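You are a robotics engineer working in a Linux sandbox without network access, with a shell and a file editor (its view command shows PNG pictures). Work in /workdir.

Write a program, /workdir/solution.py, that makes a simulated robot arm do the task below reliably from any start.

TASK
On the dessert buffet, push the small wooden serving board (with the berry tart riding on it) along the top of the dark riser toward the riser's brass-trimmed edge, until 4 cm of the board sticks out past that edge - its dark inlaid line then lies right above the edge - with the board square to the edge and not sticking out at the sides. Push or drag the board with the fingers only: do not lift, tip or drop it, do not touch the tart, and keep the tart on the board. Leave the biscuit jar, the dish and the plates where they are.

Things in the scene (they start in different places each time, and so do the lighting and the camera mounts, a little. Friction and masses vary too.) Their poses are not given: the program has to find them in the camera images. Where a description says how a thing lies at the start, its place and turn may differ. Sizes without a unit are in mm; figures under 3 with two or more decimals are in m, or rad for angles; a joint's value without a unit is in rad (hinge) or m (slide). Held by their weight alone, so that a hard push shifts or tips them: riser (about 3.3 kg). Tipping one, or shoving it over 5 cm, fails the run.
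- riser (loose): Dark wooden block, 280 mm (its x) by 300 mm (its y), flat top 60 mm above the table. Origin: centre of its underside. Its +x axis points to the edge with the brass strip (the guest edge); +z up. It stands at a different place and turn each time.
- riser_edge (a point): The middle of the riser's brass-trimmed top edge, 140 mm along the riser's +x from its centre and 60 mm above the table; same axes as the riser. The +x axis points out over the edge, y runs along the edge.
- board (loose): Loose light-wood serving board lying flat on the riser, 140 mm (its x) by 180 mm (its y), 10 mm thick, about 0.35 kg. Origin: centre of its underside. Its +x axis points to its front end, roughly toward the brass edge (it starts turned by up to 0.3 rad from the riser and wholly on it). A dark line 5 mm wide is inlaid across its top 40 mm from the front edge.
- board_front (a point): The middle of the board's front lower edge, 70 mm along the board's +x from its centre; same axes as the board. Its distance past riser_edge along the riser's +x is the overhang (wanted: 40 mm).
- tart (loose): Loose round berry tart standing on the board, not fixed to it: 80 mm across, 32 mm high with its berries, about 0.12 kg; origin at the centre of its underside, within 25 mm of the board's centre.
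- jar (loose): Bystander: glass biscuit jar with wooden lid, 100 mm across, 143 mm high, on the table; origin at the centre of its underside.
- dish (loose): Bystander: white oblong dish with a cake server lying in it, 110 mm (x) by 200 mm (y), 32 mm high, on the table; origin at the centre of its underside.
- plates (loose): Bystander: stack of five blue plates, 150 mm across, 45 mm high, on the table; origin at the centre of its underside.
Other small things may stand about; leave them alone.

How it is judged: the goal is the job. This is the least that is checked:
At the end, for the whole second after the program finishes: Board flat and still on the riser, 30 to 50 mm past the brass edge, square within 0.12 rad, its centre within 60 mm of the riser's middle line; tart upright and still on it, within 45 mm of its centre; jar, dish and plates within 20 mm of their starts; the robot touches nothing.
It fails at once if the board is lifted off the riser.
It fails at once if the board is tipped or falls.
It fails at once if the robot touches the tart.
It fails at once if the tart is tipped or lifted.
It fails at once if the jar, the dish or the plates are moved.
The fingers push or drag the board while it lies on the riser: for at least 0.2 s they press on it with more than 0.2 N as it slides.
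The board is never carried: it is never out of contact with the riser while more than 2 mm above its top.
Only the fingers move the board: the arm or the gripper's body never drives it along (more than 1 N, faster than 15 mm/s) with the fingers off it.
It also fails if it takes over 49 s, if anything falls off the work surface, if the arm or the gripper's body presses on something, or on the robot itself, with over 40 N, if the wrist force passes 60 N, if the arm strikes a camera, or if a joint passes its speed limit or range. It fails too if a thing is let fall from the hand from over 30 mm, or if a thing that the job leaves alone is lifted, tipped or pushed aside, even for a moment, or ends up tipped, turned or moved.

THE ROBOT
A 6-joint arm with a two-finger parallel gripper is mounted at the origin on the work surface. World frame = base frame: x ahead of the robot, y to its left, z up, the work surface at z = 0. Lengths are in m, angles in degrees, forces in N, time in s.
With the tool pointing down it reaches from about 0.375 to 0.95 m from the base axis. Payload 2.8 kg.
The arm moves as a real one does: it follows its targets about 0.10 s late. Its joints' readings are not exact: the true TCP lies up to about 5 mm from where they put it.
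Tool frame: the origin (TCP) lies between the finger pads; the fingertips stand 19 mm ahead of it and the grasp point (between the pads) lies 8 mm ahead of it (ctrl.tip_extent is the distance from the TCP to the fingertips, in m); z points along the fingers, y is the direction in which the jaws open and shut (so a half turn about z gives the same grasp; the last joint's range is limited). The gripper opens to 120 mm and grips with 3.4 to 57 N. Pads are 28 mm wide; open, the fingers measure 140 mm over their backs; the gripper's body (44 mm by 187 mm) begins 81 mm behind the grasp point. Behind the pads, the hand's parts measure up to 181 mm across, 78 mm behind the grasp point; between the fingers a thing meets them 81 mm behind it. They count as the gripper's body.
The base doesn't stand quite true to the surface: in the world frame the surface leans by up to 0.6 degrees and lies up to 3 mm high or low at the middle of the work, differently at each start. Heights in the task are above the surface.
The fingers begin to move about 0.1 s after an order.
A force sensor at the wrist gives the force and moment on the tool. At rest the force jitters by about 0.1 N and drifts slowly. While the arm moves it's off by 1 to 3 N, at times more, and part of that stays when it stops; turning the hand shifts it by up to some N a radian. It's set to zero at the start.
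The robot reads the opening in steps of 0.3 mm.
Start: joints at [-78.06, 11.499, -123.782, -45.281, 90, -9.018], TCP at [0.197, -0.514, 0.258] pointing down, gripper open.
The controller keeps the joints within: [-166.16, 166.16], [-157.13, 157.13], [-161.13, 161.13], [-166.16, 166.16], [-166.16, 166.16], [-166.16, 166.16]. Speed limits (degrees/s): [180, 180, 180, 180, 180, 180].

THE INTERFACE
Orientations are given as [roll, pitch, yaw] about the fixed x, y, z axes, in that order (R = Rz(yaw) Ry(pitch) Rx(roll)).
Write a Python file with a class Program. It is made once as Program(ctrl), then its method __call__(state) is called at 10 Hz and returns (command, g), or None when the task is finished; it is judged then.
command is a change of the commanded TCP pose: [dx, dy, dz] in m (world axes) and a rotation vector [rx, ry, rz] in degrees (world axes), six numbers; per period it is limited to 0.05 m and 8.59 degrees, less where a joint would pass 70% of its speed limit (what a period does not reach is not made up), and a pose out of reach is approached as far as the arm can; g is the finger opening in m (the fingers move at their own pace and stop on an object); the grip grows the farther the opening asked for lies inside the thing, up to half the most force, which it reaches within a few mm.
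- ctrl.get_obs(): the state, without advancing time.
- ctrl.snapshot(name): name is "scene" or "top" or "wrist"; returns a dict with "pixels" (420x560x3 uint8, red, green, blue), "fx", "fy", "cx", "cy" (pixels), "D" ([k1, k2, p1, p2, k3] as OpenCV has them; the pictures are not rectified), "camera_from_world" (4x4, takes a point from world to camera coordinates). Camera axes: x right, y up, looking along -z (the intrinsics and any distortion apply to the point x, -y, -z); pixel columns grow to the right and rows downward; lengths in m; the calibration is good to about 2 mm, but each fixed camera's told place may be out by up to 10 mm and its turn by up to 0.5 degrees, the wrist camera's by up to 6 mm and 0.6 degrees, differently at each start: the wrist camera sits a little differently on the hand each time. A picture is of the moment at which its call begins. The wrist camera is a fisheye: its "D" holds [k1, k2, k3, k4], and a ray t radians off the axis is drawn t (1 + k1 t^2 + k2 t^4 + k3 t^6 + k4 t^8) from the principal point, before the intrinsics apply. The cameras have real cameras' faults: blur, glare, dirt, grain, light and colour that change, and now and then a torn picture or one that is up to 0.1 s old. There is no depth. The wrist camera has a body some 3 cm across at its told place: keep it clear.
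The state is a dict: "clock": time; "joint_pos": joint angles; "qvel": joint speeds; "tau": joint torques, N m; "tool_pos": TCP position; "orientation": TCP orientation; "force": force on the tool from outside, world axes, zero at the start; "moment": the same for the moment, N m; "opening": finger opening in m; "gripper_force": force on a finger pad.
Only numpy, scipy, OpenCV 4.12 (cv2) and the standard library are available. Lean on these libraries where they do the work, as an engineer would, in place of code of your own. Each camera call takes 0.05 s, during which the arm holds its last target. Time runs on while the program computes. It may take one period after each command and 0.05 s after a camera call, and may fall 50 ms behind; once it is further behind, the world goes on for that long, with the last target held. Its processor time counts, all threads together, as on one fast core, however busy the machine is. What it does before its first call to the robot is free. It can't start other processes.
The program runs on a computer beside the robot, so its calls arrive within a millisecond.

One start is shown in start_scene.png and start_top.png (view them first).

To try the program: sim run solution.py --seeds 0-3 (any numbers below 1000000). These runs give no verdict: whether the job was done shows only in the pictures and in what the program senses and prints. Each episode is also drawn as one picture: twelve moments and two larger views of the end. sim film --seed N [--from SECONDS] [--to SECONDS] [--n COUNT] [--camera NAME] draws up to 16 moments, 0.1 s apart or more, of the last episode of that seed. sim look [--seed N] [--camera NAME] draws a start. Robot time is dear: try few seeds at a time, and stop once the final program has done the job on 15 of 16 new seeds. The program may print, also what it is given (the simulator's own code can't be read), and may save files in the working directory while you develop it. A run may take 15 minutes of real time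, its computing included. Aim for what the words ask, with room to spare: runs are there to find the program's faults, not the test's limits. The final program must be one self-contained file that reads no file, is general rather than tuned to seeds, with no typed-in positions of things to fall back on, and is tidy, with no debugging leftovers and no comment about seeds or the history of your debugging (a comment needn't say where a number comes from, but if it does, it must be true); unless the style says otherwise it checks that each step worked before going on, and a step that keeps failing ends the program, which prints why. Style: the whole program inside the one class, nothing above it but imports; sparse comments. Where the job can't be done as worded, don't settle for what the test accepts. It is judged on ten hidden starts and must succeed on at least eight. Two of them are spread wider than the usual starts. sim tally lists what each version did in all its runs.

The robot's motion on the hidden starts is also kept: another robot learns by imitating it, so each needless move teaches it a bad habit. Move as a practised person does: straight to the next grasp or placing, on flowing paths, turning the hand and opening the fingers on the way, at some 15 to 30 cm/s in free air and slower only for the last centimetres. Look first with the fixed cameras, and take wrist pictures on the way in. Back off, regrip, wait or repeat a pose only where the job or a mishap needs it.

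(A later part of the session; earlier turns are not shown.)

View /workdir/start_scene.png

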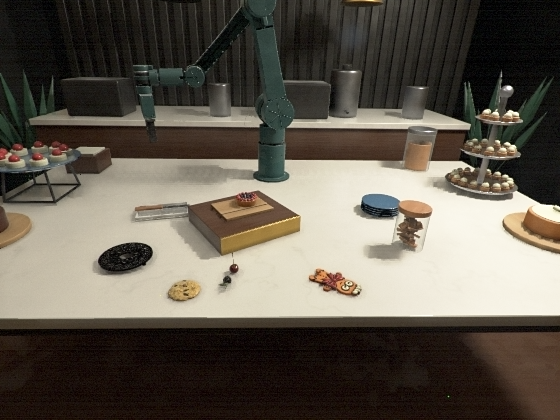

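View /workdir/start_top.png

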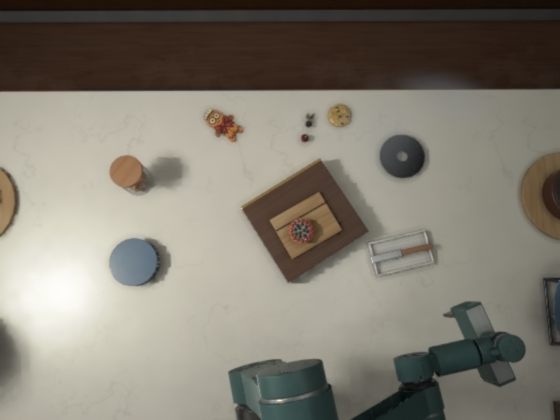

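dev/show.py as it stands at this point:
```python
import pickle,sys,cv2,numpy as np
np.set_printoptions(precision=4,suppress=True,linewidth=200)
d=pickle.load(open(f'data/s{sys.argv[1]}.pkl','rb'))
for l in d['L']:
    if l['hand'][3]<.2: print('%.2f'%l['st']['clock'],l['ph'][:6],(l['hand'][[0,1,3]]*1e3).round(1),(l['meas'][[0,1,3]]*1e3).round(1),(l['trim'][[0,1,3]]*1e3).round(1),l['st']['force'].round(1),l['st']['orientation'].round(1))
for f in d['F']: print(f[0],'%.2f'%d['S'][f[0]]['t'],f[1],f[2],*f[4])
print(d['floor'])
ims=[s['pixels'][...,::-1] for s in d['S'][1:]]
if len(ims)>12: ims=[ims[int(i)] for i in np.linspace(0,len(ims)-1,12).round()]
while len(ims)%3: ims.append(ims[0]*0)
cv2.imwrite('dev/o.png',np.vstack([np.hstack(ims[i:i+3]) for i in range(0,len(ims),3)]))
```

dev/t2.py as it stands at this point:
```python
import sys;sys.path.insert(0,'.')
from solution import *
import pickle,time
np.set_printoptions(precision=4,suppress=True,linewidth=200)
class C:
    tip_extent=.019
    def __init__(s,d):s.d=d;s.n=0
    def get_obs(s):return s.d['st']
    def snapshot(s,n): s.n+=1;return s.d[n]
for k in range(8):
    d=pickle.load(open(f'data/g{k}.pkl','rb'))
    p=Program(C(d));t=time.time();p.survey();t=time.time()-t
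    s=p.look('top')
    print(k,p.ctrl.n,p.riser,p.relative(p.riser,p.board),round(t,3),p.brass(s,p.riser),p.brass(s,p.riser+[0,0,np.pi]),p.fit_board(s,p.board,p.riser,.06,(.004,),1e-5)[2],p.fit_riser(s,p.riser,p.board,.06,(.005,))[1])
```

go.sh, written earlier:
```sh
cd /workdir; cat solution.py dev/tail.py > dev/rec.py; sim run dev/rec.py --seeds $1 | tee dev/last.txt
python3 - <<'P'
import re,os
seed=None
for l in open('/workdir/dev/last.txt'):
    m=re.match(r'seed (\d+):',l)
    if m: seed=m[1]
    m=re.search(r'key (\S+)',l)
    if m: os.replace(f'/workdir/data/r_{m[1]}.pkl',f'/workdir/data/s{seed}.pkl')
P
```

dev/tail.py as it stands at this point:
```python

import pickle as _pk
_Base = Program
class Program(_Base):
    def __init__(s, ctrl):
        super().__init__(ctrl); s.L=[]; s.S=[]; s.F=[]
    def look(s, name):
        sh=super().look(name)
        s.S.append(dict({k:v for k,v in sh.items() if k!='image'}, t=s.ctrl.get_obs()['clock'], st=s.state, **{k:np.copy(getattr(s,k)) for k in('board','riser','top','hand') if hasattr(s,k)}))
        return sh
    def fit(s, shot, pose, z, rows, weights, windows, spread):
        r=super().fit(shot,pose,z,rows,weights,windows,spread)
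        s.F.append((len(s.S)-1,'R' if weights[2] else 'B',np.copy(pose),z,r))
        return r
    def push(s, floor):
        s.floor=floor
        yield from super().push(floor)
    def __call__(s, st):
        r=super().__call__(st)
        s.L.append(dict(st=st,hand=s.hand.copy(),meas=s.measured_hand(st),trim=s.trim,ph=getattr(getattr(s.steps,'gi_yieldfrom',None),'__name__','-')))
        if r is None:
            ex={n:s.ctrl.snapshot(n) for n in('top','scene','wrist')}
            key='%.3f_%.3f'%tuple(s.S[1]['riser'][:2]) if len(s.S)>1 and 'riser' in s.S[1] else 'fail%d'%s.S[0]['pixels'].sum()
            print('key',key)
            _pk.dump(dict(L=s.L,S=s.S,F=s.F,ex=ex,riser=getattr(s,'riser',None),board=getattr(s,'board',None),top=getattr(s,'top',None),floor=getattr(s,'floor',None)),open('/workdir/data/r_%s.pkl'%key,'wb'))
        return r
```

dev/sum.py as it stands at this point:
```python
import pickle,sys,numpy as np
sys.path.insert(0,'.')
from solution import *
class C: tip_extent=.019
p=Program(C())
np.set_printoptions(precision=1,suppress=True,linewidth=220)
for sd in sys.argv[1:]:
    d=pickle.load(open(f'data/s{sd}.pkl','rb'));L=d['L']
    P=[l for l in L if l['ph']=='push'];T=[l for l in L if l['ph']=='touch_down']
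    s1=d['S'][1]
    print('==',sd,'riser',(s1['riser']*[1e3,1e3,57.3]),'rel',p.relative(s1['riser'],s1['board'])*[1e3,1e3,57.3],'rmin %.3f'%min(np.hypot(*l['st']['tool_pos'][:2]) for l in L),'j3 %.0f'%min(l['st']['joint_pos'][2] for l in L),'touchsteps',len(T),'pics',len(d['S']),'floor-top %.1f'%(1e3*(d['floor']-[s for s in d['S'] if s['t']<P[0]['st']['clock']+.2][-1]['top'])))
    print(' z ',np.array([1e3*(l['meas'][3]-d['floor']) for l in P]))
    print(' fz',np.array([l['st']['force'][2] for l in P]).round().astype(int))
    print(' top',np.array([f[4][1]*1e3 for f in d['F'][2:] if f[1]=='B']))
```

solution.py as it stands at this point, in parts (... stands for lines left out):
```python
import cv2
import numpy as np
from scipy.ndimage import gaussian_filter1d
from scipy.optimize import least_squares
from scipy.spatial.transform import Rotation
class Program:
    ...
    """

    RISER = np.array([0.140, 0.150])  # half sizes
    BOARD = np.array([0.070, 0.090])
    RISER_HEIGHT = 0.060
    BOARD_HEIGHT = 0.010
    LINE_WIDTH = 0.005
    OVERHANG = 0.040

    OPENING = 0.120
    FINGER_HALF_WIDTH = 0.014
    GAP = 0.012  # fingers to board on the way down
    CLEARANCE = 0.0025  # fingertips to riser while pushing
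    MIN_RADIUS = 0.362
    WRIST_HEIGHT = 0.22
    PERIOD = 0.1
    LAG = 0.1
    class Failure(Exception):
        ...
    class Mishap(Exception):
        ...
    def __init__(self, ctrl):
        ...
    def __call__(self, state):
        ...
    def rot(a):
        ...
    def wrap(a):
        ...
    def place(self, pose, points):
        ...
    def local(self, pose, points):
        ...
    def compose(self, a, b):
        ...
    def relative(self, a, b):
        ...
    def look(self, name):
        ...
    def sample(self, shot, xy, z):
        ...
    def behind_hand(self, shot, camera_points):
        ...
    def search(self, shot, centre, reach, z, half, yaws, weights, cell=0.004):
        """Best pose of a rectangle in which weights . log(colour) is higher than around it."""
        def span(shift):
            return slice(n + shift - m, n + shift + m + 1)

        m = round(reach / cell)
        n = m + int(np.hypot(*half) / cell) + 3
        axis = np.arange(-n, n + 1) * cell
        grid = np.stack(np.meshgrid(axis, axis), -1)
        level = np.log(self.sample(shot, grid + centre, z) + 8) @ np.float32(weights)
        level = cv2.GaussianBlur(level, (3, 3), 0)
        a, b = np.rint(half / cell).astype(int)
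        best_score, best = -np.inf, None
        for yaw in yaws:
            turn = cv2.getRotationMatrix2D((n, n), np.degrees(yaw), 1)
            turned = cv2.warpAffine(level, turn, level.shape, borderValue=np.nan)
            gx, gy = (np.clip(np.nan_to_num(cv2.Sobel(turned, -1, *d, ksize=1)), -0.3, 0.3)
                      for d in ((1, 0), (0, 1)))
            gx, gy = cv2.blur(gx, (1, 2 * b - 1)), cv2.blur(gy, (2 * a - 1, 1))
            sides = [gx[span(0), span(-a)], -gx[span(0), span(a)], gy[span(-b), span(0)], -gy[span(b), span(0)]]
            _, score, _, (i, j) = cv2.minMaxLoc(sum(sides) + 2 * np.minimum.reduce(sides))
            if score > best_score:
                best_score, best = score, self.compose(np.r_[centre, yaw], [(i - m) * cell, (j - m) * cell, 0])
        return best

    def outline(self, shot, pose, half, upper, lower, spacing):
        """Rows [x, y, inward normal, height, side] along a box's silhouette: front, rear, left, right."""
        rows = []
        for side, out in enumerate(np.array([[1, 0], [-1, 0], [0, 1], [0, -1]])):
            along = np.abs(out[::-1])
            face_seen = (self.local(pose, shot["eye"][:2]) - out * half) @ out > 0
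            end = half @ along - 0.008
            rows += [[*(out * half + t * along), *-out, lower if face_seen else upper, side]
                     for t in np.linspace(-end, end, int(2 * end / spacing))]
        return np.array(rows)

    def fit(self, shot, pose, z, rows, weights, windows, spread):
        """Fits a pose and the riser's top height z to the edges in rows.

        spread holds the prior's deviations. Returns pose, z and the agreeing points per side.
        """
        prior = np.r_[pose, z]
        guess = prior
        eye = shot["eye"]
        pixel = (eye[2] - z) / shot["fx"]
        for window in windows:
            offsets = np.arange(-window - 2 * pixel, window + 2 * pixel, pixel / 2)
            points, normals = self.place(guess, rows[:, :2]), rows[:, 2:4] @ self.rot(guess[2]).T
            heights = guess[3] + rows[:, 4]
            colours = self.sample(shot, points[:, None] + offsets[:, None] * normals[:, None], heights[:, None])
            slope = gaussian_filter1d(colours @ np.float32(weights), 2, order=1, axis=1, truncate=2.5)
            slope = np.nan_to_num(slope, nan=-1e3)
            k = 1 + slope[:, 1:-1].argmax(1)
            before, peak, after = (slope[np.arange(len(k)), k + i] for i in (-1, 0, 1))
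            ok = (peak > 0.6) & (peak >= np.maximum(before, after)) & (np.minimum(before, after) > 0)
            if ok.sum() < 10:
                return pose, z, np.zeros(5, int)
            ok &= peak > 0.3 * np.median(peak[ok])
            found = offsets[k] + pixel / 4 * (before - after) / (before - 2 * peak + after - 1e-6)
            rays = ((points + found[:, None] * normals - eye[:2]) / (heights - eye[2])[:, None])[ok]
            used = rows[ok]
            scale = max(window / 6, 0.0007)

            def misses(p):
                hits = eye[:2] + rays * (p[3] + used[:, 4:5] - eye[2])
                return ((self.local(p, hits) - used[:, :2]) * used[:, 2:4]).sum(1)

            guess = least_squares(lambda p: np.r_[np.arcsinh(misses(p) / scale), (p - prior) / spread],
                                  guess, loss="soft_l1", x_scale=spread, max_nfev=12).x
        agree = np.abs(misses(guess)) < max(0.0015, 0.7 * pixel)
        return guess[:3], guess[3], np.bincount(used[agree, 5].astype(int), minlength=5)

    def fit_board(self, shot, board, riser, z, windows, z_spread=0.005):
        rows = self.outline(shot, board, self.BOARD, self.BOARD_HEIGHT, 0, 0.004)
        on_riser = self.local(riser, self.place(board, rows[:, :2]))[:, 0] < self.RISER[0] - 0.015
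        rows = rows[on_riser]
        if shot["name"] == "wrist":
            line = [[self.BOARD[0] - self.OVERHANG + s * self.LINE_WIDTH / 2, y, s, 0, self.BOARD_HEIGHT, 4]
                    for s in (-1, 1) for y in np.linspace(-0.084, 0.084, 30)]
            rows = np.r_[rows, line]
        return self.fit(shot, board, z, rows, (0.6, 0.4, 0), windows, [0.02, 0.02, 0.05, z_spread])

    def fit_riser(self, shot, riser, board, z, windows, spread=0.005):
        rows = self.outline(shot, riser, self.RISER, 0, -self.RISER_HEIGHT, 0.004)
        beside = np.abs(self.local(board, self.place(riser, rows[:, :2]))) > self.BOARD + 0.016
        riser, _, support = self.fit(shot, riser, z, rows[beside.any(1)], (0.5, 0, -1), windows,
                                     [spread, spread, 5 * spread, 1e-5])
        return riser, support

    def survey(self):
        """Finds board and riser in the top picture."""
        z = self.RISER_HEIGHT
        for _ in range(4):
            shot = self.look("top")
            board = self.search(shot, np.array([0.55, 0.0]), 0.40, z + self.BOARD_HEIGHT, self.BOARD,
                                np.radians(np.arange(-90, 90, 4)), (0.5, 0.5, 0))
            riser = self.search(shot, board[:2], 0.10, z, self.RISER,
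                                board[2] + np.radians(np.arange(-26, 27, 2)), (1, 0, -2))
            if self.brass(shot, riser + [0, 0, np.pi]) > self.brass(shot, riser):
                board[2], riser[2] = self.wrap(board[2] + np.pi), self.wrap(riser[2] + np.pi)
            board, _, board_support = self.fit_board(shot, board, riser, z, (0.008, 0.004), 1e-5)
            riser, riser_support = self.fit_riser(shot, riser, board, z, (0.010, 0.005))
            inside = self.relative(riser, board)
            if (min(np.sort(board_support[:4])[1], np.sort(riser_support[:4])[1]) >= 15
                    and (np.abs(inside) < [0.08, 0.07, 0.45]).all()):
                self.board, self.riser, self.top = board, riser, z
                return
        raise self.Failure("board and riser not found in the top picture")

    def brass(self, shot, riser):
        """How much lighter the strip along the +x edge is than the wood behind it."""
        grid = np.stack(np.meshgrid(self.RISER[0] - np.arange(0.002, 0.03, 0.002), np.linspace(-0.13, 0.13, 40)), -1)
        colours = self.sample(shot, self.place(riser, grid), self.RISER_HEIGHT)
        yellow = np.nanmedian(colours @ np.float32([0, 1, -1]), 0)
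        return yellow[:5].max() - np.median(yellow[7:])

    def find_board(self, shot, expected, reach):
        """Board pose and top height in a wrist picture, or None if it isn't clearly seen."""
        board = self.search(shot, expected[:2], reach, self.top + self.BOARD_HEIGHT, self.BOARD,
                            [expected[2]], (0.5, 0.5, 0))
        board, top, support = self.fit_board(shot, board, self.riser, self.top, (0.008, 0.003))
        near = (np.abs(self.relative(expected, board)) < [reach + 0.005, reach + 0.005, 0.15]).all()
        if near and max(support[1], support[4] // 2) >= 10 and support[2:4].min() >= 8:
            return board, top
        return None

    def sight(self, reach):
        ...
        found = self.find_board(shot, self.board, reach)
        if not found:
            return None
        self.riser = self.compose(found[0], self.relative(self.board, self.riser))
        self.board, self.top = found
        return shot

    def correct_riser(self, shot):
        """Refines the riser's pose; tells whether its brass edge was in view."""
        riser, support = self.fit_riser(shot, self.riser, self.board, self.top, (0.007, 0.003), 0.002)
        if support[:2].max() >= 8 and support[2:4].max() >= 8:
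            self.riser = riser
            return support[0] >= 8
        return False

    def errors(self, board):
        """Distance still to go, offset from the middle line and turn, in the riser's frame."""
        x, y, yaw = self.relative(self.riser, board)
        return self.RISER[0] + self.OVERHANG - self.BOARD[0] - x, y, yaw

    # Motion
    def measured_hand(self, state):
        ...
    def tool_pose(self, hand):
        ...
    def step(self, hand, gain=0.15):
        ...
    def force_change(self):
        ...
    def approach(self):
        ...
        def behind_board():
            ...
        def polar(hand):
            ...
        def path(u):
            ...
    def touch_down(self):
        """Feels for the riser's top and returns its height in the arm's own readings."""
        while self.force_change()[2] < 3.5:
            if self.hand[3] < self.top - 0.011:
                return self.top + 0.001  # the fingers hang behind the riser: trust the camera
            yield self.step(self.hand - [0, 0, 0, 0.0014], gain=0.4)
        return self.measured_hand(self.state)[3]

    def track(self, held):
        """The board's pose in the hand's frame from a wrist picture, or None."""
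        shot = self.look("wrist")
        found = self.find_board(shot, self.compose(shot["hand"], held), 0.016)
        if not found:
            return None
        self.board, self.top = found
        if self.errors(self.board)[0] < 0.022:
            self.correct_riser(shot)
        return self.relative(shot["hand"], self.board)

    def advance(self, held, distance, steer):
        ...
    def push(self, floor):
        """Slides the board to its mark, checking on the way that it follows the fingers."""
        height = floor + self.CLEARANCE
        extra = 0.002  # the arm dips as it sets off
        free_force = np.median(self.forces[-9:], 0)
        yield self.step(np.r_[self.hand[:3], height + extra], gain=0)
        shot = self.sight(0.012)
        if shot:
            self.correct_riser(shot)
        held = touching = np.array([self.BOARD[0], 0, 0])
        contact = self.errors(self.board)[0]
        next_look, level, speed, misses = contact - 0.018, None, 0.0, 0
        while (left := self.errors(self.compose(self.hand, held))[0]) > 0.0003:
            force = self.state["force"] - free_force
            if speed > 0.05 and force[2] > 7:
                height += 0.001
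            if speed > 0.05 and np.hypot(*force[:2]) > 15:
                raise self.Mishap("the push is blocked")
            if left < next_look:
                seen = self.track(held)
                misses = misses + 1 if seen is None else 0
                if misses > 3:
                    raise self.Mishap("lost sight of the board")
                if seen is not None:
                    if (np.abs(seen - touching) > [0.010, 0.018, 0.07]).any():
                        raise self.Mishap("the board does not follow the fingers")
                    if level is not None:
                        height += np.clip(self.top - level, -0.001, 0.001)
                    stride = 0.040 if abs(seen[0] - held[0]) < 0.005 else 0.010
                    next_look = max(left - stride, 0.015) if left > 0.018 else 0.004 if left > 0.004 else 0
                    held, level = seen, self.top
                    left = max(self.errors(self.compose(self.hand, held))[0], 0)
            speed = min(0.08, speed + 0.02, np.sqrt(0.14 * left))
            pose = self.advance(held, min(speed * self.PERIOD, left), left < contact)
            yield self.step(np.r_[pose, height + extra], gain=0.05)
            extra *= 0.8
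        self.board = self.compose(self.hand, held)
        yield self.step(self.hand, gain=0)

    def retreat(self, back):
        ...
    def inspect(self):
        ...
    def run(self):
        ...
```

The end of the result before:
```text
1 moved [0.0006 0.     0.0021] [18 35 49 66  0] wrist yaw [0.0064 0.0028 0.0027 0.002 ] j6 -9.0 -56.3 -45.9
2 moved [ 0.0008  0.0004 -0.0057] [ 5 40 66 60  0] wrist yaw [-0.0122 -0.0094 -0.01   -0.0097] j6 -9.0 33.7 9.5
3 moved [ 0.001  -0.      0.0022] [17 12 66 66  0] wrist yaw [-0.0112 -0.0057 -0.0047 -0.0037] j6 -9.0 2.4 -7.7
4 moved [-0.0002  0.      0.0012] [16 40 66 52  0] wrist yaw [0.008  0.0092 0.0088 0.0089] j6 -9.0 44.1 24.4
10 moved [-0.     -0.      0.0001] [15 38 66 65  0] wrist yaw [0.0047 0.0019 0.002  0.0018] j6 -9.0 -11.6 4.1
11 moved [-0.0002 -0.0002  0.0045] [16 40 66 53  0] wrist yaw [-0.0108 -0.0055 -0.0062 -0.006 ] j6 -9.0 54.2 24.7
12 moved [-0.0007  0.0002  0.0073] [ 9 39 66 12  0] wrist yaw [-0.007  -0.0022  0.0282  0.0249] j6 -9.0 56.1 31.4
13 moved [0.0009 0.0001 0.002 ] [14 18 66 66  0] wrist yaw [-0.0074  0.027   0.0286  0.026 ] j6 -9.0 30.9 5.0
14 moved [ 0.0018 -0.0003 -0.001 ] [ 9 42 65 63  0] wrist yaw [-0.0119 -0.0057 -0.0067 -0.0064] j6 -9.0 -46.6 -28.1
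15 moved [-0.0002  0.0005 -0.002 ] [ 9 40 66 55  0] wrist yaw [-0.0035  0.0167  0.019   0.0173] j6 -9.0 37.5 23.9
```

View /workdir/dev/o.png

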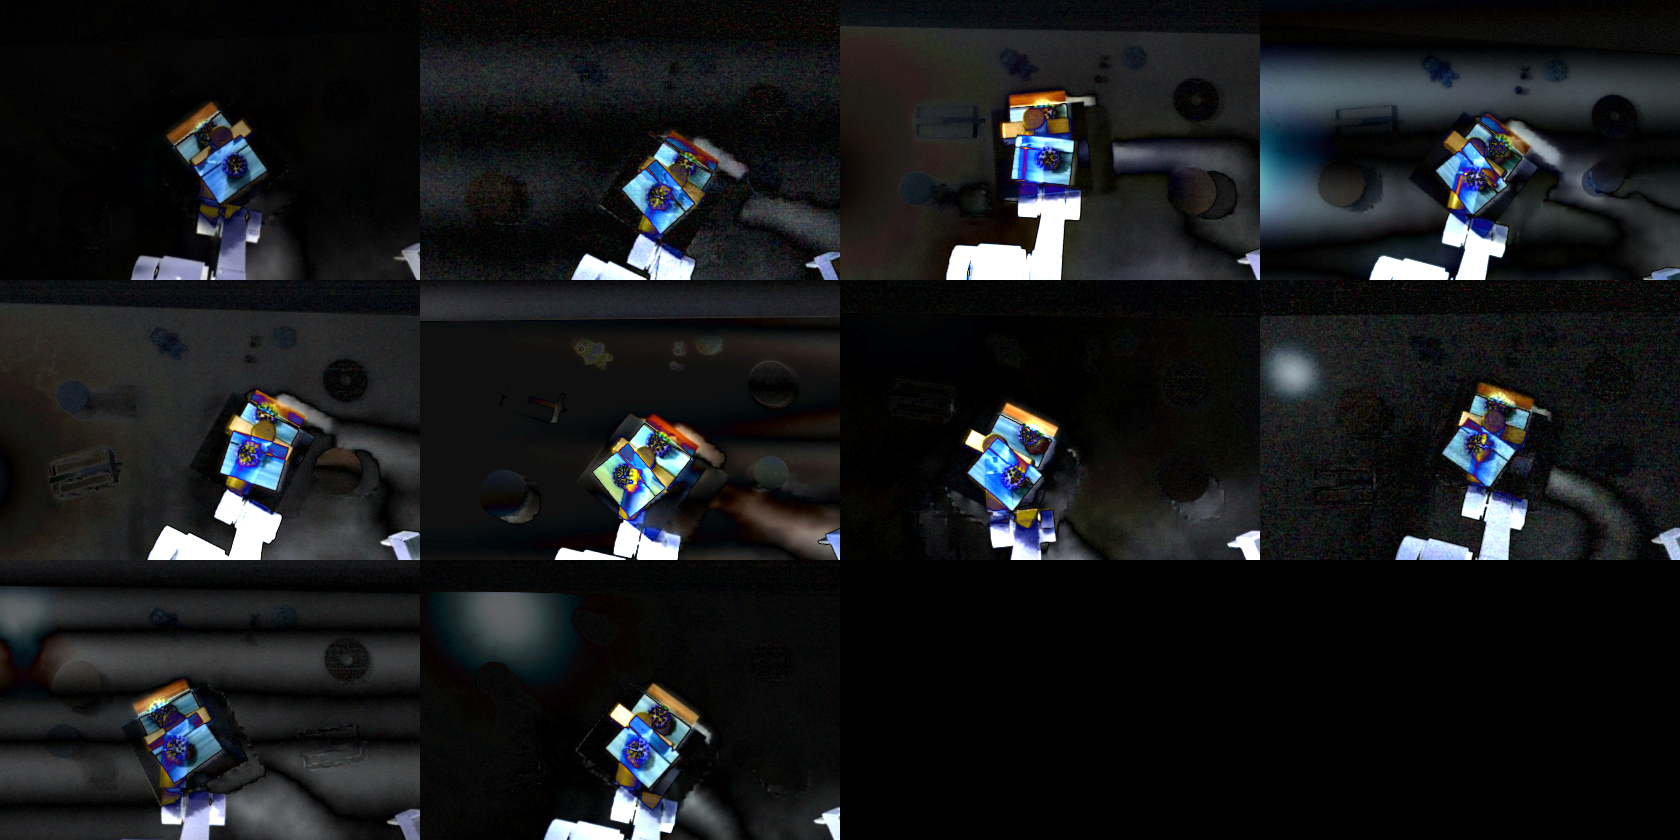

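```bash
cd /workdir; python3 - <<'E'
s=open('solution.py').read()
def rep(a,b):
    global s
    assert s.count(a)==1,a
    s=s.replace(a,b)
def between(a,b,new):
    global s
    i=s.index(a);j=s.index(b,i);s=s[:i]+new+s[j:]
between('    def fit_riser(','    def survey(','''    def fit_riser(self, shot, riser, board, z, windows, ends=True):
        rows = self.outline(shot, riser, self.RISER, 0, -self.RISER_HEIGHT)
        beside = np.abs(self.local(board, self.place(riser, rows[:, :2]))) > self.BOARD + 0.016
        rows = rows[beside.any(1) & (ends | (rows[:, 5] >= self.LEFT))]
        riser, _, support = self.fit(shot, riser, z, rows, (0.5, 0, -1), windows, [0.003, 0.003, 0.025, 1e-5])
        return riser, support

''')
rep('upper, lower, spacing):','upper, lower):'); rep('end / spacing)','end / 0.004)'); rep('self.BOARD_HEIGHT, 0, 0.004)','self.BOARD_HEIGHT, 0)')
rep('''    OVERHANG = 0.040
''','''    OVERHANG = 0.040
    FRONT, REAR, LEFT, RIGHT, LINE = range(5)
''')
rep('self.BOARD_HEIGHT, 4]','self.BOARD_HEIGHT, self.LINE]')
rep('''max(support[1], support[4] // 2) >= 10 and support[2:4].min() >= 8:''','''max(support[self.REAR], support[self.LINE] // 2) >= 10 and support[[self.LEFT, self.RIGHT]].min() >= 8:''')
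between('    def correct_riser(','    def errors(','''    def correct_riser(self, shot, ends=True):
        """Refines the riser's pose, from its sides alone unless ends; tells whether the brass edge was seen."""
        riser, support = self.fit_riser(shot, self.riser, self.board, self.top, (0.009, 0.003), ends)
        if support[[self.LEFT, self.RIGHT]].max() < 10:
            return False
        self.riser = riser
        return support[self.FRONT] >= 8

''')
rep('''        if self.errors(self.board)[0] < 0.022:
            self.correct_riser(shot)
''','''        self.correct_riser(shot, ends=self.errors(self.board)[0] < 0.022)
''')
rep('''                self.correct_riser(shot)
                return self.errors(self.board)
        raise self.Failure("the wrist camera cannot find the board")''','''                if self.correct_riser(shot) or self.errors(self.board)[0] > 0.015:
                    return self.errors(self.board)
        raise self.Failure("the wrist camera cannot see the board against the brass edge")''')
rep('self.top - 0.011:','self.top - 0.015:')
open('solution.py','w').write(s)
E
cat > dev/stress.py <<'E'
import pickle,sys,glob,numpy as np
sys.path.insert(0,'.')
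from solution import *
np.set_printoptions(precision=4,suppress=True,linewidth=220)
rng=np.random.default_rng(0)
class C:
    tip_extent=.019
    def get_obs(s):return s.st
    def snapshot(s,n): return dict(s.s,pixels=s.f(s.s['pixels']))
def degrade(c,size):
    yy,xx=np.mgrid[:420,:560]
    c=c+rng.normal(0,size*.6,2);r=rng.uniform(.5,1.6)*size;a=rng.uniform(.3,.8)
    m=a*np.exp(-((xx-c[0])**2+(yy-c[1])**2)/2/r/r)[...,None];col=rng.choice([30,150,230])*rng.uniform(.85,1.1,3)
    g=rng.uniform(.5,1.4)*rng.uniform(.88,1.12,3);b=rng.uniform(.3,1.4);n=rng.uniform(1,6)
    def f(im):
        im=cv2.GaussianBlur(im.astype('f4'),(0,0),b)
        return ((im*(1-m)+col*m)*g+rng.normal(0,n,im.shape)).clip(0,255).astype('u1')
    return f
bad=[];N=0;E=[]
for fn in sorted(glob.glob('data/s*.pkl')+glob.glob('data/g*.pkl')):
    d=pickle.load(open(fn,'rb'));c=C()
    c.s,c.st=(d['top'],d['st']) if 'st' in d else ({k:d['S'][0][k] for k in('pixels','fx','fy','cx','cy','D','camera_from_world')},d['S'][0]['st'])
    c.f=lambda x:x;p=Program(c);p.survey();r0,b0=p.riser,p.board
    q=c.s['camera_from_world']@np.r_[b0[:2],.07,1];uv=np.array([280-468*q[0]/q[2],210+468*q[1]/q[2]])
    for i in range(8):
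        c.f=degrade(uv,35);N+=1
        try:
            p.survey();e=np.r_[p.relative(r0,p.riser),p.relative(b0,p.board)];E.append(e)
            if (np.abs(e)>[.005,.005,.03]*2).any(): print(fn,'WRONG',e);bad.append(c.f(c.s['pixels']))
        except Program.Failure: print(fn,'fail');bad.append(c.f(c.s['pixels']))
print(N,len(bad),np.percentile(np.abs(E),95,axis=0))
if bad:
    bad=[b[60:340,100:460,::-1] for b in bad[:16]]
    while len(bad)%4: bad.append(bad[0]*0)
    cv2.imwrite('dev/o.png',np.vstack([np.hstack(bad[i:i+4]) for i in range(0,len(bad),4)]))
E
python3 dev/stress.py
```

```text
data/g1.pkl fail
data/s0.pkl fail
data/s11.pkl fail
152 3 [0.0013 0.0009 0.007  0.0004 0.0007 0.0031]
```

View /workdir/dev/o.png

```bash
cd /workdir; cat > dev/stress2.py <<'E'
exec(open('dev/stress.py').read().split('bad=[]')[0])
bad=[];N=0;E=[];miss=0;rm=0;RE=[]
for fn in sorted(glob.glob('data/s*.pkl')):
    if fn=='data/s0.pkl':continue
    d=pickle.load(open(fn,'rb'));p=Program(C())
    for k,pose,z,res in [(f[0],f[2],f[3],f[4]) for f in d['F'][2:] if f[1]=='B']:
        S=d['S'][k]
        for i in range(3):
            im=degrade(np.array([250,150]),110)(S['pixels']);sh=dict(S,image=im.astype('f4'))
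            p.riser,p.top=S['riser'].copy(),float(S['top']);N+=1
            f=p.find_board(sh,res[0]+rng.normal(0,[.004,.004,.01]),.016 if k>2 else .036)
            if not f: miss+=1;bad.append(im);continue
            e=np.r_[p.relative(res[0],f[0]),f[1]-res[1]];E.append(e)
            if (np.abs(e)>[.003,.003,.02,.003]).any(): print(fn,k,'WRONG',e);bad.append(im)
            R=[g[4][0] for g in d['F'] if g[0]==k and g[1]=='R']
            if R:
                p.board,p.top=f;p.riser=R[0]+rng.normal(0,[.002,.002,.008]);ok=p.correct_riser(sh);e=p.relative(R[0],p.riser);RE.append(e)
                if k==len(d['S'])-1 and not ok: rm+=1
                if (np.abs(e)>[.004,.005,.025]).any(): print(fn,k,'riser',ok,e)
print(N,miss,rm,np.percentile(np.abs(E),95,axis=0),np.percentile(np.abs(RE),95,axis=0))
bad=[cv2.resize(b[...,::-1],None,fx=.6,fy=.6) for b in bad[:16]]
while len(bad)%4: bad.append(bad[0]*0)
if bad: cv2.imwrite('dev/o2.png',np.vstack([np.hstack(bad[i:i+4]) for i in range(0,len(bad),4)]))
E
python3 dev/stress2.py
```

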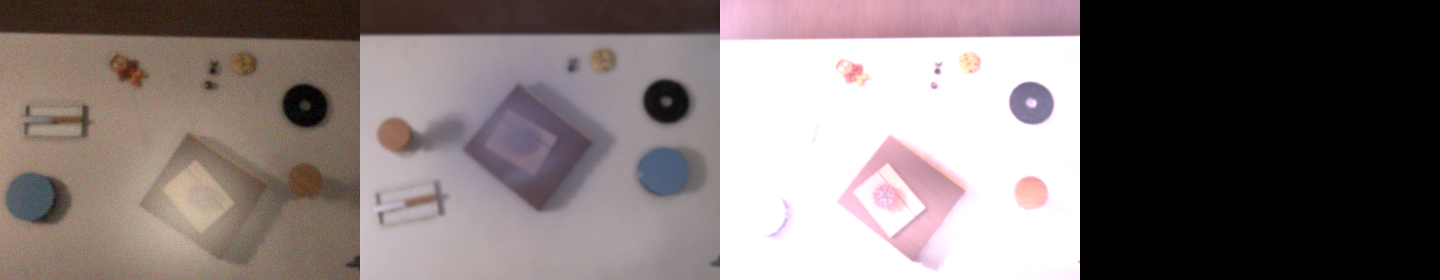

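```text
data/s12.pkl 1 WRONG [-0.0048  0.0062  0.0091 -0.0139]
data/s3.pkl 8 riser True [-0.004  -0.002   0.0309]
data/s3.pkl 8 riser True [-0.004  -0.0025  0.0312]
data/s3.pkl 8 riser True [-0.0039 -0.0025  0.0302]
data/s3.pkl 9 riser True [-0.0039 -0.0028  0.0321]
267 5 0 [0.0001 0.0001 0.0009 0.0003] [0.0003 0.0006 0.003 ]
```

```bash
cd /workdir; python3 dev/show.py 3 | grep -E ' [BR] \['; for c in 0.2 0.12 0.08; do sed "s/-0.3, 0.3)/-$c, $c)/" solution.py > /tmp/solution.py; sed "s#insert(0,'.')#insert(0,'/tmp')#; s#dev/o.png#dev/o3.png#" dev/stress.py > /tmp/st.py; echo $c; python3 -B /tmp/st.py; done
```

View /workdir/dev/o.png

```text
0 0.05 B [ 0.5387  0.0454 -0.1047] [ 0.539   0.0462 -0.0873] 0.06000012551481148 [40 40 31 31  0]
0 0.05 R [0.5741 0.0532 0.1047] [0.5758 0.0532 0.1163] 0.05999919145981033 [70 16 66 66  0]
1 2.83 B [ 0.5364  0.0624 -0.0873] [ 0.5386  0.0633 -0.0889] 0.06313591471242423 [40 39 21  0 44]
2 2.98 B [ 0.5361  0.0585 -0.0873] [ 0.5392  0.057  -0.0898] 0.0628695772870024 [40 40 30 30 44]
3 3.12 B [ 0.5392  0.057  -0.0898] [ 0.539   0.057  -0.0903] 0.06232202881201174 [ 4 40 30 30 41]
4 5.17 B [ 0.539   0.057  -0.0903] [ 0.5387  0.0565 -0.0935] 0.06210806038520336 [ 0 22 24 23 20]
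4 5.17 R [0.5755 0.0633 0.11  ] [0.5744 0.0638 0.105 ] 0.0621080621159065 [ 0 24  0 28  0]
5 5.83 B [ 0.5564  0.059  -0.0634] [ 0.5567  0.0581 -0.0626] 0.062420372561767995 [ 0 22 26 24 37]
6 6.38 B [0.5956 0.0634 0.0057] [0.5956 0.0625 0.0058] 0.06277462868606326 [ 0 22 26 25 37]
7 7.03 B [0.6467 0.0699 0.0848] [0.6427 0.0693 0.0846] 0.06331186746280718 [ 0 22 27 24 37]
8 7.47 B [0.6682 0.0731 0.101 ] [0.6682 0.073  0.1009] 0.06350247593128402 [ 0 22 22 21 38]
8 7.47 R [0.5744 0.0638 0.105 ] [0.5755 0.0654 0.1106] 0.06350246535945299 [15  0  0 26  0]
9 7.83 B [0.68   0.0749 0.1047] [0.68   0.0748 0.1043] 0.06354227855396159 [ 0 22 19 19 38]
9 7.83 R [0.5755 0.0654 0.1106] [0.5753 0.0654 0.1116] 0.06354227811442777 [16  0  0 23  0]
10 8.97 B [0.6848 0.0755 0.1058] [0.6845 0.0754 0.106 ] 0.06353288855955032 [ 0 40 19 19 39]
10 8.97 R [0.5753 0.0654 0.1116] [0.5751 0.065  0.1126] 0.06353173084661977 [19  0 29 30  0]
0.2
data/s11.pkl fail
data/s11.pkl fail
data/s4.pkl fail
152 3 [0.0013 0.0007 0.0063 0.0003 0.0006 0.0039]
0.12
data/g0.pkl WRONG [-0.009  -0.     -0.0015  0.0001  0.     -0.0004]
data/s11.pkl fail
data/s11.pkl fail
152 3 [0.0011 0.0006 0.0068 0.0003 0.0004 0.0041]
0.08
data/g0.pkl WRONG [-0.009  -0.     -0.0015  0.0001  0.     -0.0004]
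data/s11.pkl fail
data/s11.pkl fail
152 3 [0.0009 0.0006 0.0068 0.0003 0.0004 0.0044]
```

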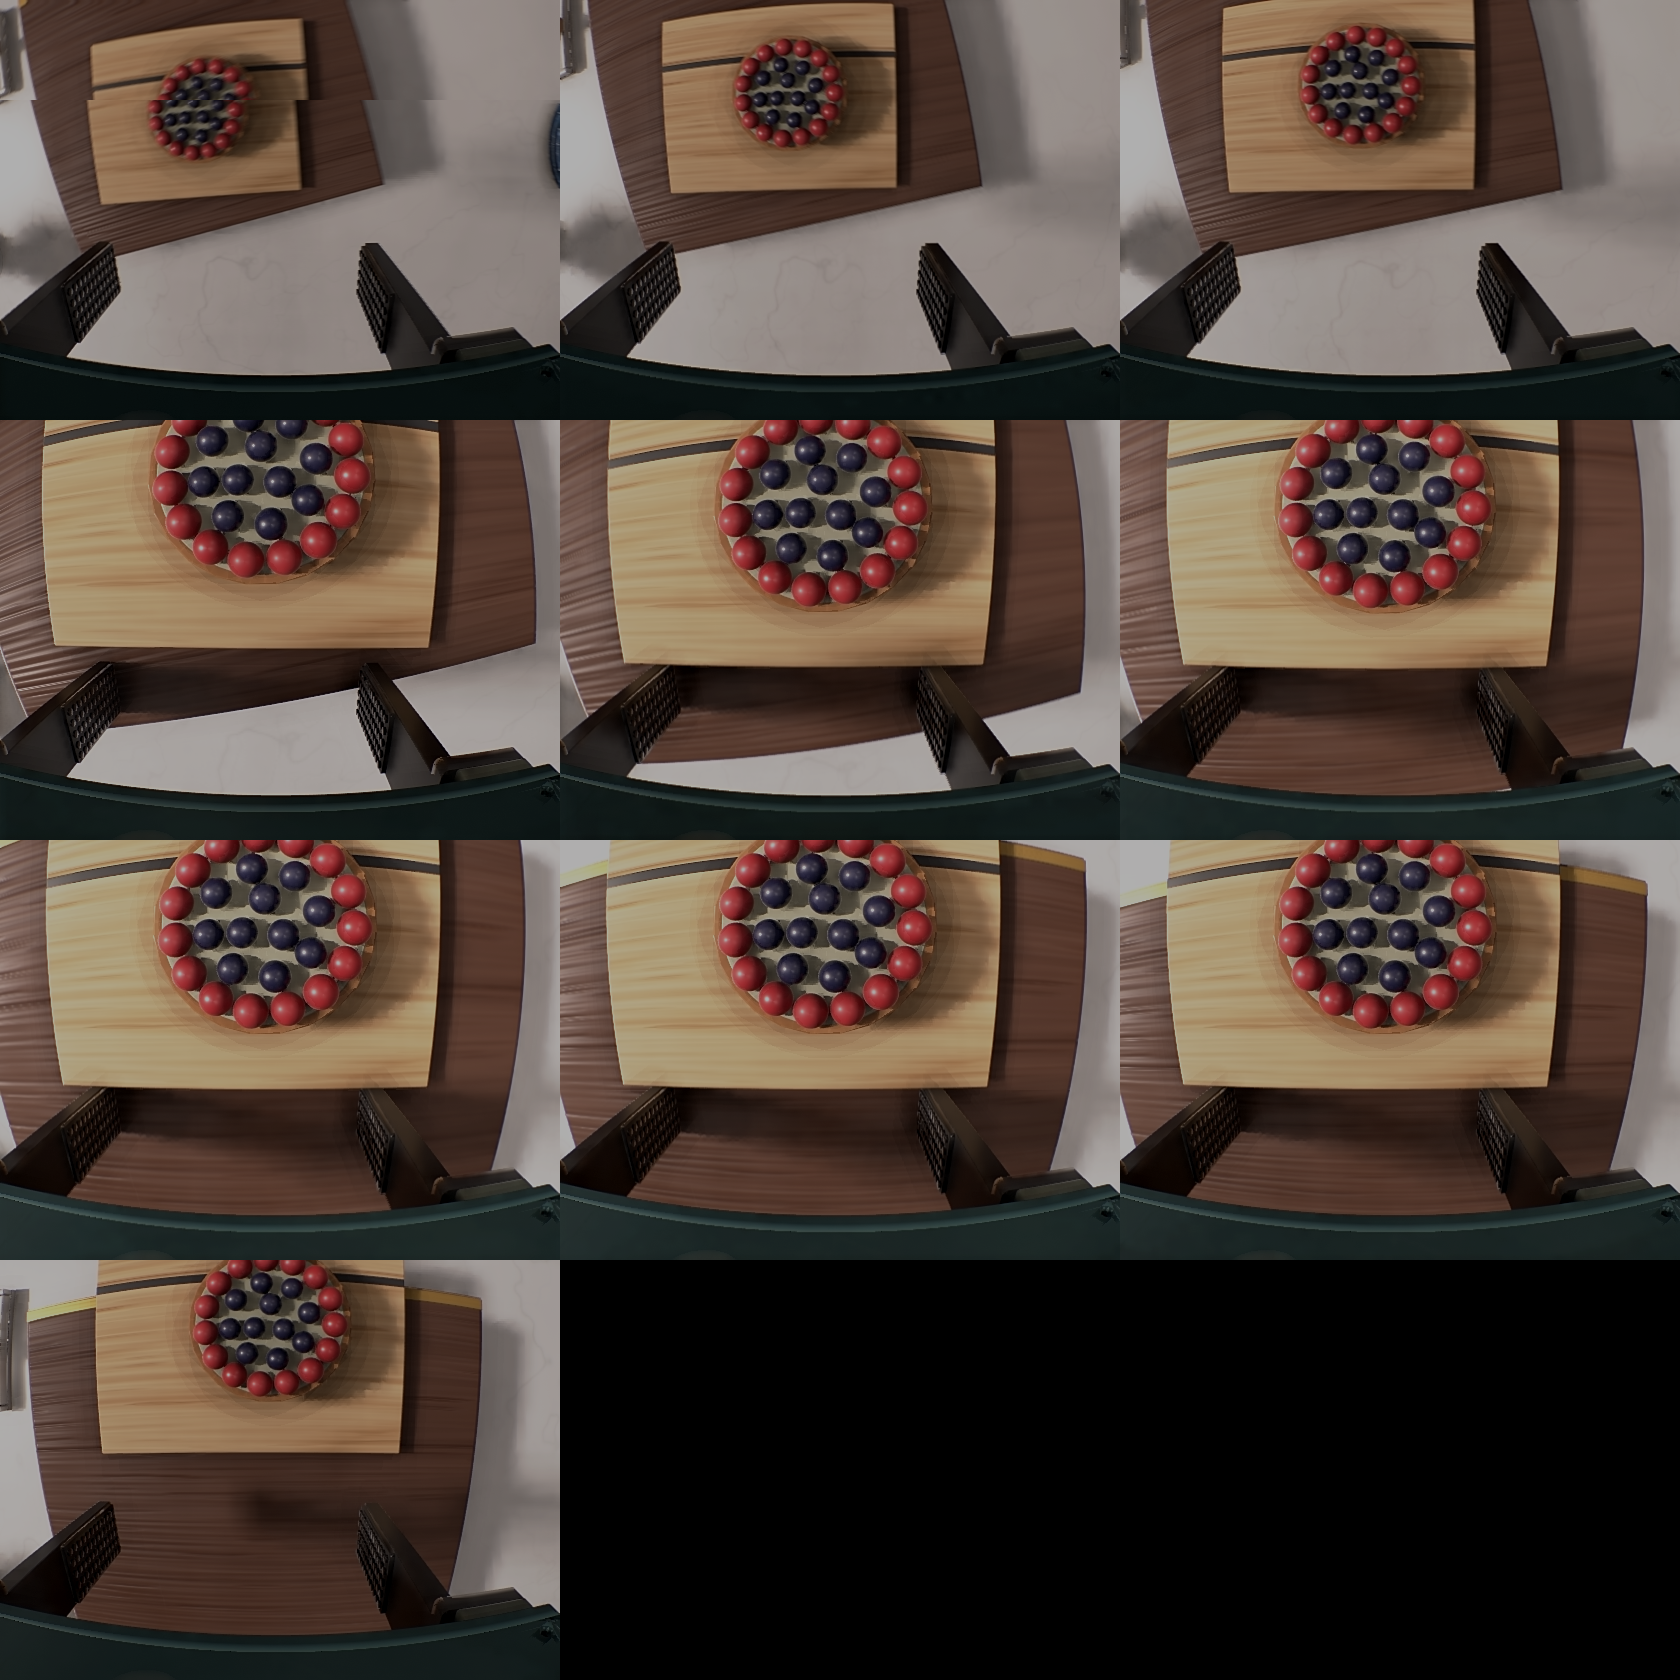

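```bash
cd /workdir; python3 - <<'E'
s=open('solution.py').read()
def rep(a,b):
    global s
    assert s.count(a)==1,a
    s=s.replace(a,b)
rep('''            slope = gaussian_filter1d(colours @ np.float32(weights), 2, order=1, axis=1, truncate=2.5)
''','''            slope = gaussian_filter1d((colours * weights).sum(-1), 2, order=1, axis=1, truncate=2.5)
''')
rep('''rows, (0.6, 0.4, 0), windows''','''rows, self.LIGHT_WOOD, windows''')
rep('''        riser, _, support = self.fit(shot, riser, z, rows, (0.5, 0, -1), windows''','''        weights = np.where(rows[:, 5, None, None] == self.FRONT, self.BRASS, self.DARK_WOOD)
        riser, _, support = self.fit(shot, riser, z, rows, weights, windows''')
rep('colours @ np.float32([0, 1, -1])','colours @ self.BRASS')
rep('''LINE = range(5)
''','''LINE = range(5)

    # Mixes of red, green and blue in which each material stands out from what borders it.
    LIGHT_WOOD = np.float32([0.6, 0.4, 0])
    DARK_WOOD = np.float32([0.5, 0, -1])
    BRASS = np.float32([-0.25, 1.25, -1])
''')
rep('-0.3, 0.3)','-0.25, 0.25)')
s=s.replace('(0.5, 0.5, 0))','self.LIGHT_WOOD)').replace('(1, 0, -2))','2 * self.DARK_WOOD)')
rep('@ np.float32(weights)','@ weights')
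open('solution.py','w').write(s)
E
sed -i "s/'R' if weights\[2\] else 'B'/'R' if np.ndim(weights)>1 else 'B'/" dev/tail.py
python3 dev/t2.py; python3 dev/stress.py; python3 dev/stress2.py
```

```text
0 2 [0.578  0.0534 0.1191] [-0.0396 -0.0026 -0.2063] 0.101 10.239258 -2.2719727 [40 40 31 31  0] [48 45 66 66  0]
1 2 [ 0.4596 -0.1042 -0.5745] [-0.0168  0.0114 -0.2697] 0.096 13.115845 1.0014648 [40 40 31 31  0] [ 1 70 66 64  0]
2 2 [ 0.5425 -0.0167  0.6297] [-0.0294 -0.0051 -0.0558] 0.096 11.0998535 -0.08093262 [40 40 31 31  0] [68 49 66 66  0]
3 2 [ 0.6132  0.0077 -0.6844] [-0.0095  0.0214  0.1398] 0.09 24.482422 0.5404053 [40 40 30 31  0] [55 69 66 65  0]
4 2 [ 0.4637  0.0966 -0.3066] [-0.0394 -0.0048 -0.2727] 0.147 13.218506 -0.24316406 [40 40 31 31  0] [70 22 65 66  0]
5 2 [ 0.516   0.0102 -0.5941] [-0.017  -0.0047 -0.1944] 0.093 18.125244 2.1807861 [40 40 31 31  0] [15 70 66 66  0]
6 2 [ 0.5759  0.0604 -0.3781] [-0.03    0.0193  0.1887] 0.092 15.8585205 -0.14562988 [40 40 31 31  0] [62 59 66 66  0]
7 2 [ 0.549  -0.0075 -0.1734] [-0.0029  0.0073 -0.1021] 0.092 11.871826 -0.10266113 [40 40 31 31  0] [43 70 66 66  0]
152 0 [0.002  0.0008 0.0064 0.0004 0.0007 0.0046]
data/s12.pkl 1 WRONG [-0.005   0.0062  0.0051 -0.0141]
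data/s12.pkl 1 WRONG [-0.0048  0.0061  0.0034 -0.0138]
data/s12.pkl 8 riser True [-0.0041  0.0015 -0.0174]
data/s12.pkl 8 riser True [-0.0047  0.0002 -0.0013]
data/s12.pkl 8 riser False [ 0.0075  0.0007 -0.0073]
data/s12.pkl 9 riser True [ 0.0029  0.0021 -0.0266]
data/s12.pkl 10 riser True [ 0.0039  0.0022 -0.0304]
data/s12.pkl 10 riser True [ 0.0035  0.0024 -0.0327]
data/s12.pkl 10 riser True [ 0.0041  0.0021 -0.0292]
data/s13.pkl 7 riser True [ 0.0038  0.0028 -0.0352]
data/s13.pkl 7 riser True [ 0.0036  0.0026 -0.0334]
data/s13.pkl 7 riser True [ 0.0041  0.0025 -0.0317]
data/s13.pkl 9 riser True [ 0.0036  0.0022 -0.0319]
data/s13.pkl 9 riser True [ 0.0035  0.0021 -0.0311]
data/s13.pkl 9 riser True [ 0.0039  0.002  -0.0303]
data/s15.pkl 8 riser True [ 0.0037  0.0018 -0.0296]
data/s15.pkl 8 riser True [ 0.0035  0.0018 -0.0288]
data/s15.pkl 8 riser True [ 0.0035  0.0019 -0.0312]
267 5 0 [0.0001 0.0001 0.0007 0.0003] [0.0039 0.0021 0.0311]
```

```bash
cd /workdir; cat > dev/chk2.py <<'E'
exec(open('dev/stress.py').read().split('bad=[]')[0])
for sd in sys.argv[1:]:
    d=pickle.load(open(f'data/s{sd}.pkl','rb'));p=Program(C())
    R=[f[4][0] for f in d['F'][2:] if f[1]=='R'];r0=R[0]
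    S=d['S'][-1];sh=dict(S,image=S['pixels'].astype('f4'))
    rs,s1=p.fit_riser(sh,r0,d['board'],d['top'],(.009,.003),False)
    rf,s2=p.fit_riser(sh,r0,d['board'],d['top'],(.009,.003),True)
    p.riser=rf
    print(sd,'vs start: sides',p.relative(r0,rs),'new',p.relative(r0,rf),s2,'old',p.relative(r0,R[-1]),'errors',np.array(p.errors(d['board'])))
E
python3 dev/chk2.py 1 2 3 4 10 11 12 13 14 15
```

```text
1 vs start: sides [ 0.      0.0007 -0.0035] new [ 0.001   0.0005 -0.0012] [18  0 29 29  0] old [ 0.0015  0.0008 -0.0044] errors [-0.0004 -0.0009 -0.0011]
2 vs start: sides [ 0.     -0.0004  0.0032] new [ 0.001  -0.0003  0.0025] [18  0 28 28  0] old [ 0.0019 -0.0003  0.0025] errors [-0.0011  0.0009 -0.0025]
3 vs start: sides [0.     0.0014 0.0051] new [0.0004 0.0014 0.0047] [18  0 29 29  0] old [0.0008 0.0012 0.0075] errors [-0.0002 -0.0019 -0.0037]
4 vs start: sides [-0.      0.0002  0.0015] new [0.0001 0.0002 0.0014] [18  0 30 30  0] old [0.0013 0.0002 0.001 ] errors [-0.0007 -0.0015 -0.0023]
10 vs start: sides [-0.0001  0.002  -0.0015] new [ 0.001   0.002  -0.0024] [19  0 29 29  0] old [ 0.0019  0.0021 -0.003 ] errors [-0.0005 -0.003   0.0037]
11 vs start: sides [ 0.     -0.0005  0.0042] new [ 0.001  -0.0006  0.0053] [19  0 28 28  0] old [ 0.0019 -0.0006  0.0048] errors [-0.0009  0.0011 -0.0045]
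12 vs start: sides [-0.0001  0.0016  0.0062] new [0.0005 0.0021 0.0006] [18  0 31 30  0] old [-0.0032 -0.0003  0.0319] errors [ 0.004  -0.0055  0.0048]
13 vs start: sides [-0.      0.001   0.0021] new [0.0027 0.0011 0.0016] [19  0 31 30  0] old [-0.0008 -0.0012  0.0334] errors [0.0039 0.0008 0.0099]
14 vs start: sides [0.0001 0.0021 0.0048] new [0.0005 0.0021 0.0039] [19  0 29 29  0] old [0.001  0.002  0.0055] errors [-0.0004 -0.0015  0.0005]
15 vs start: sides [-0.      0.0011 -0.0074] new [ 0.      0.0012 -0.01  ] [17  0 20 30  0] old [-0.0035 -0.0007  0.0207] errors [ 0.0039 -0.0036  0.0194]
```

```bash
cd /workdir; python3 - <<'E'
s=open('solution.py').read()
def rep(a,b):
    global s
    assert s.count(a)==1,a
    s=s.replace(a,b)
rep('windows, ends=True):','windows):')
rep('rows[beside.any(1) & (ends | (rows[:, 5] >= self.LEFT))]','rows[beside.any(1)]')
rep('shot, ends=True):','shot):')
rep("pose, from its sides alone unless ends; tells","pose; tells")
rep('(0.009, 0.003), ends)','(0.008, 0.003))')
rep('''        self.correct_riser(shot, ends=self.errors(self.board)[0] < 0.022)
''','''        if self.errors(self.board)[0] < 0.025:
            self.correct_riser(shot)
''')
open('solution.py','w').write(s)
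E
cp dev/tail.py dev/tail0.py
t(){ cp dev/tail0.py dev/tail.py; printf "$2" >> dev/tail.py; bash dev/go.sh $1 | grep -v key; python3 dev/sum.py $1; cp dev/tail0.py dev/tail.py; }
t 14 'Program.MIN_RADIUS=0.415\n'
t 15 'Program.GAP=0.065\n'
t 13 '_p=Program.push\ndef push(s,f):\n    s.n=getattr(s,"n",0)+1\n    yield from _p(s,f+(.011 if s.n==1 else 0))\nProgram.push=push\n'
```

```text
seed 14: ran (9.86 s, 0.16 s of it while the program computed)
  peaks (forces smoothed over 0.04 s; joint_speed as a share of its limit): {'wrist_N': 13.45, 'joint_speed': 0.28}
  printed:
    Done: overhang 39.8 mm, off centre -0.6 mm, turn -0.001 rad
seed 14 drawn, picture: /workdir/pics/film_24_14.png
1 run
== 14 riser [467.2  89.8  29.2] rel [-17.7   3.4   7.4] rmin 0.376 j3 -150 touchsteps 10 pics 9 floor-top -2.7
 z  [ 0.  -0.   3.9  3.8  7.   6.3  6.   5.4  5.   3.1  3.4  3.2  2.3  1.7  1.4  1.3  1.1  2.1  2.7  3.4  4.5  4.2  3.5  2.7  2.4]
 fz [12  5  0 -1  0  2  1  1  0  1 -2  1  0  1  1  2  2  0 -1 -1  1  1  1  1  1]
 top [63.1 61.5 62.7 62.5 62.5 62.6 62.6 62.6]
seed 15: ran (11.28 s, 0.08 s of it while the program computed)
  peaks (forces smoothed over 0.04 s; joint_speed as a share of its limit): {'wrist_N': 3.6, 'joint_speed': 0.44}
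  printed:
    Done: overhang 36.1 mm, off centre -3.1 mm, turn 0.016 rad
seed 15 drawn, picture: /workdir/pics/film_25_15.png
1 run
== 15 riser [468.5  -5.8 -36.5] rel [-17.4 -17.2  -5.2] rmin 0.349 j3 -159 touchsteps 18 pics 9 floor-top 1.0
 z  [-15.8 -15.8   6.    5.1   4.6   3.9   1.9   2.7   1.5   2.    2.5   2.7   2.7   2.6   2.6   2.9   2.6   2.6   2.6   2.6   2.6   2.9   2.6   3.3   3.9   4.6   5.1   4.1   3.1   2.6   2.3]
 fz [ 0 -4  1  0  1  1  0  2  0  0  1  0  2  1  0  2  1  0  1  0  0  2 -1  0  0 -1  0  2  2  2  2]
 top [62.1 61.3 63.  62.9 62.9 62.9 62.8 62.7]
seed 13: ran (13.89 s, 0.09 s of it while the program computed)
  peaks (forces smoothed over 0.04 s; joint_speed as a share of its limit): {'wrist_N': 21.14, 'joint_speed': 0.29}
  printed:
    Mishap: the board does not follow the fingers
    Done: overhang 39.9 mm, off centre 0.4 mm, turn -0.003 rad
seed 13 drawn, picture: /workdir/pics/film_26_13.png
1 run
== 13 riser [558.1 -38.  -19.2] rel [-40.4  22.6 -17. ] rmin 0.433 j3 -147 touchsteps 20 pics 15 floor-top -2.0
 z  [-0.1  0.1 16.1 14.1 13.4 14.1 15.   0.  -0.   3.7  3.   3.2  3.3  3.3  3.7  4.7  4.7  5.7  5.1  3.9  3.2  2.7  2.   2.   1.9  1.9  1.9  2.2  1.9  1.9  1.9  1.8  1.8  1.7  1.7]
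 fz [16  0  2  1  0  0  1 10  9  1  1  0  2  0 -1  2 -1  1  2  3  2  2  1  1  1  0  1  2  0  1  2  1  1  2  1]
 top [64.9 64.6 65.9 65.9 65.6 65.6 65.6 65.9 65.8 65.5 65.3 65.1 65.1 65.2]
```

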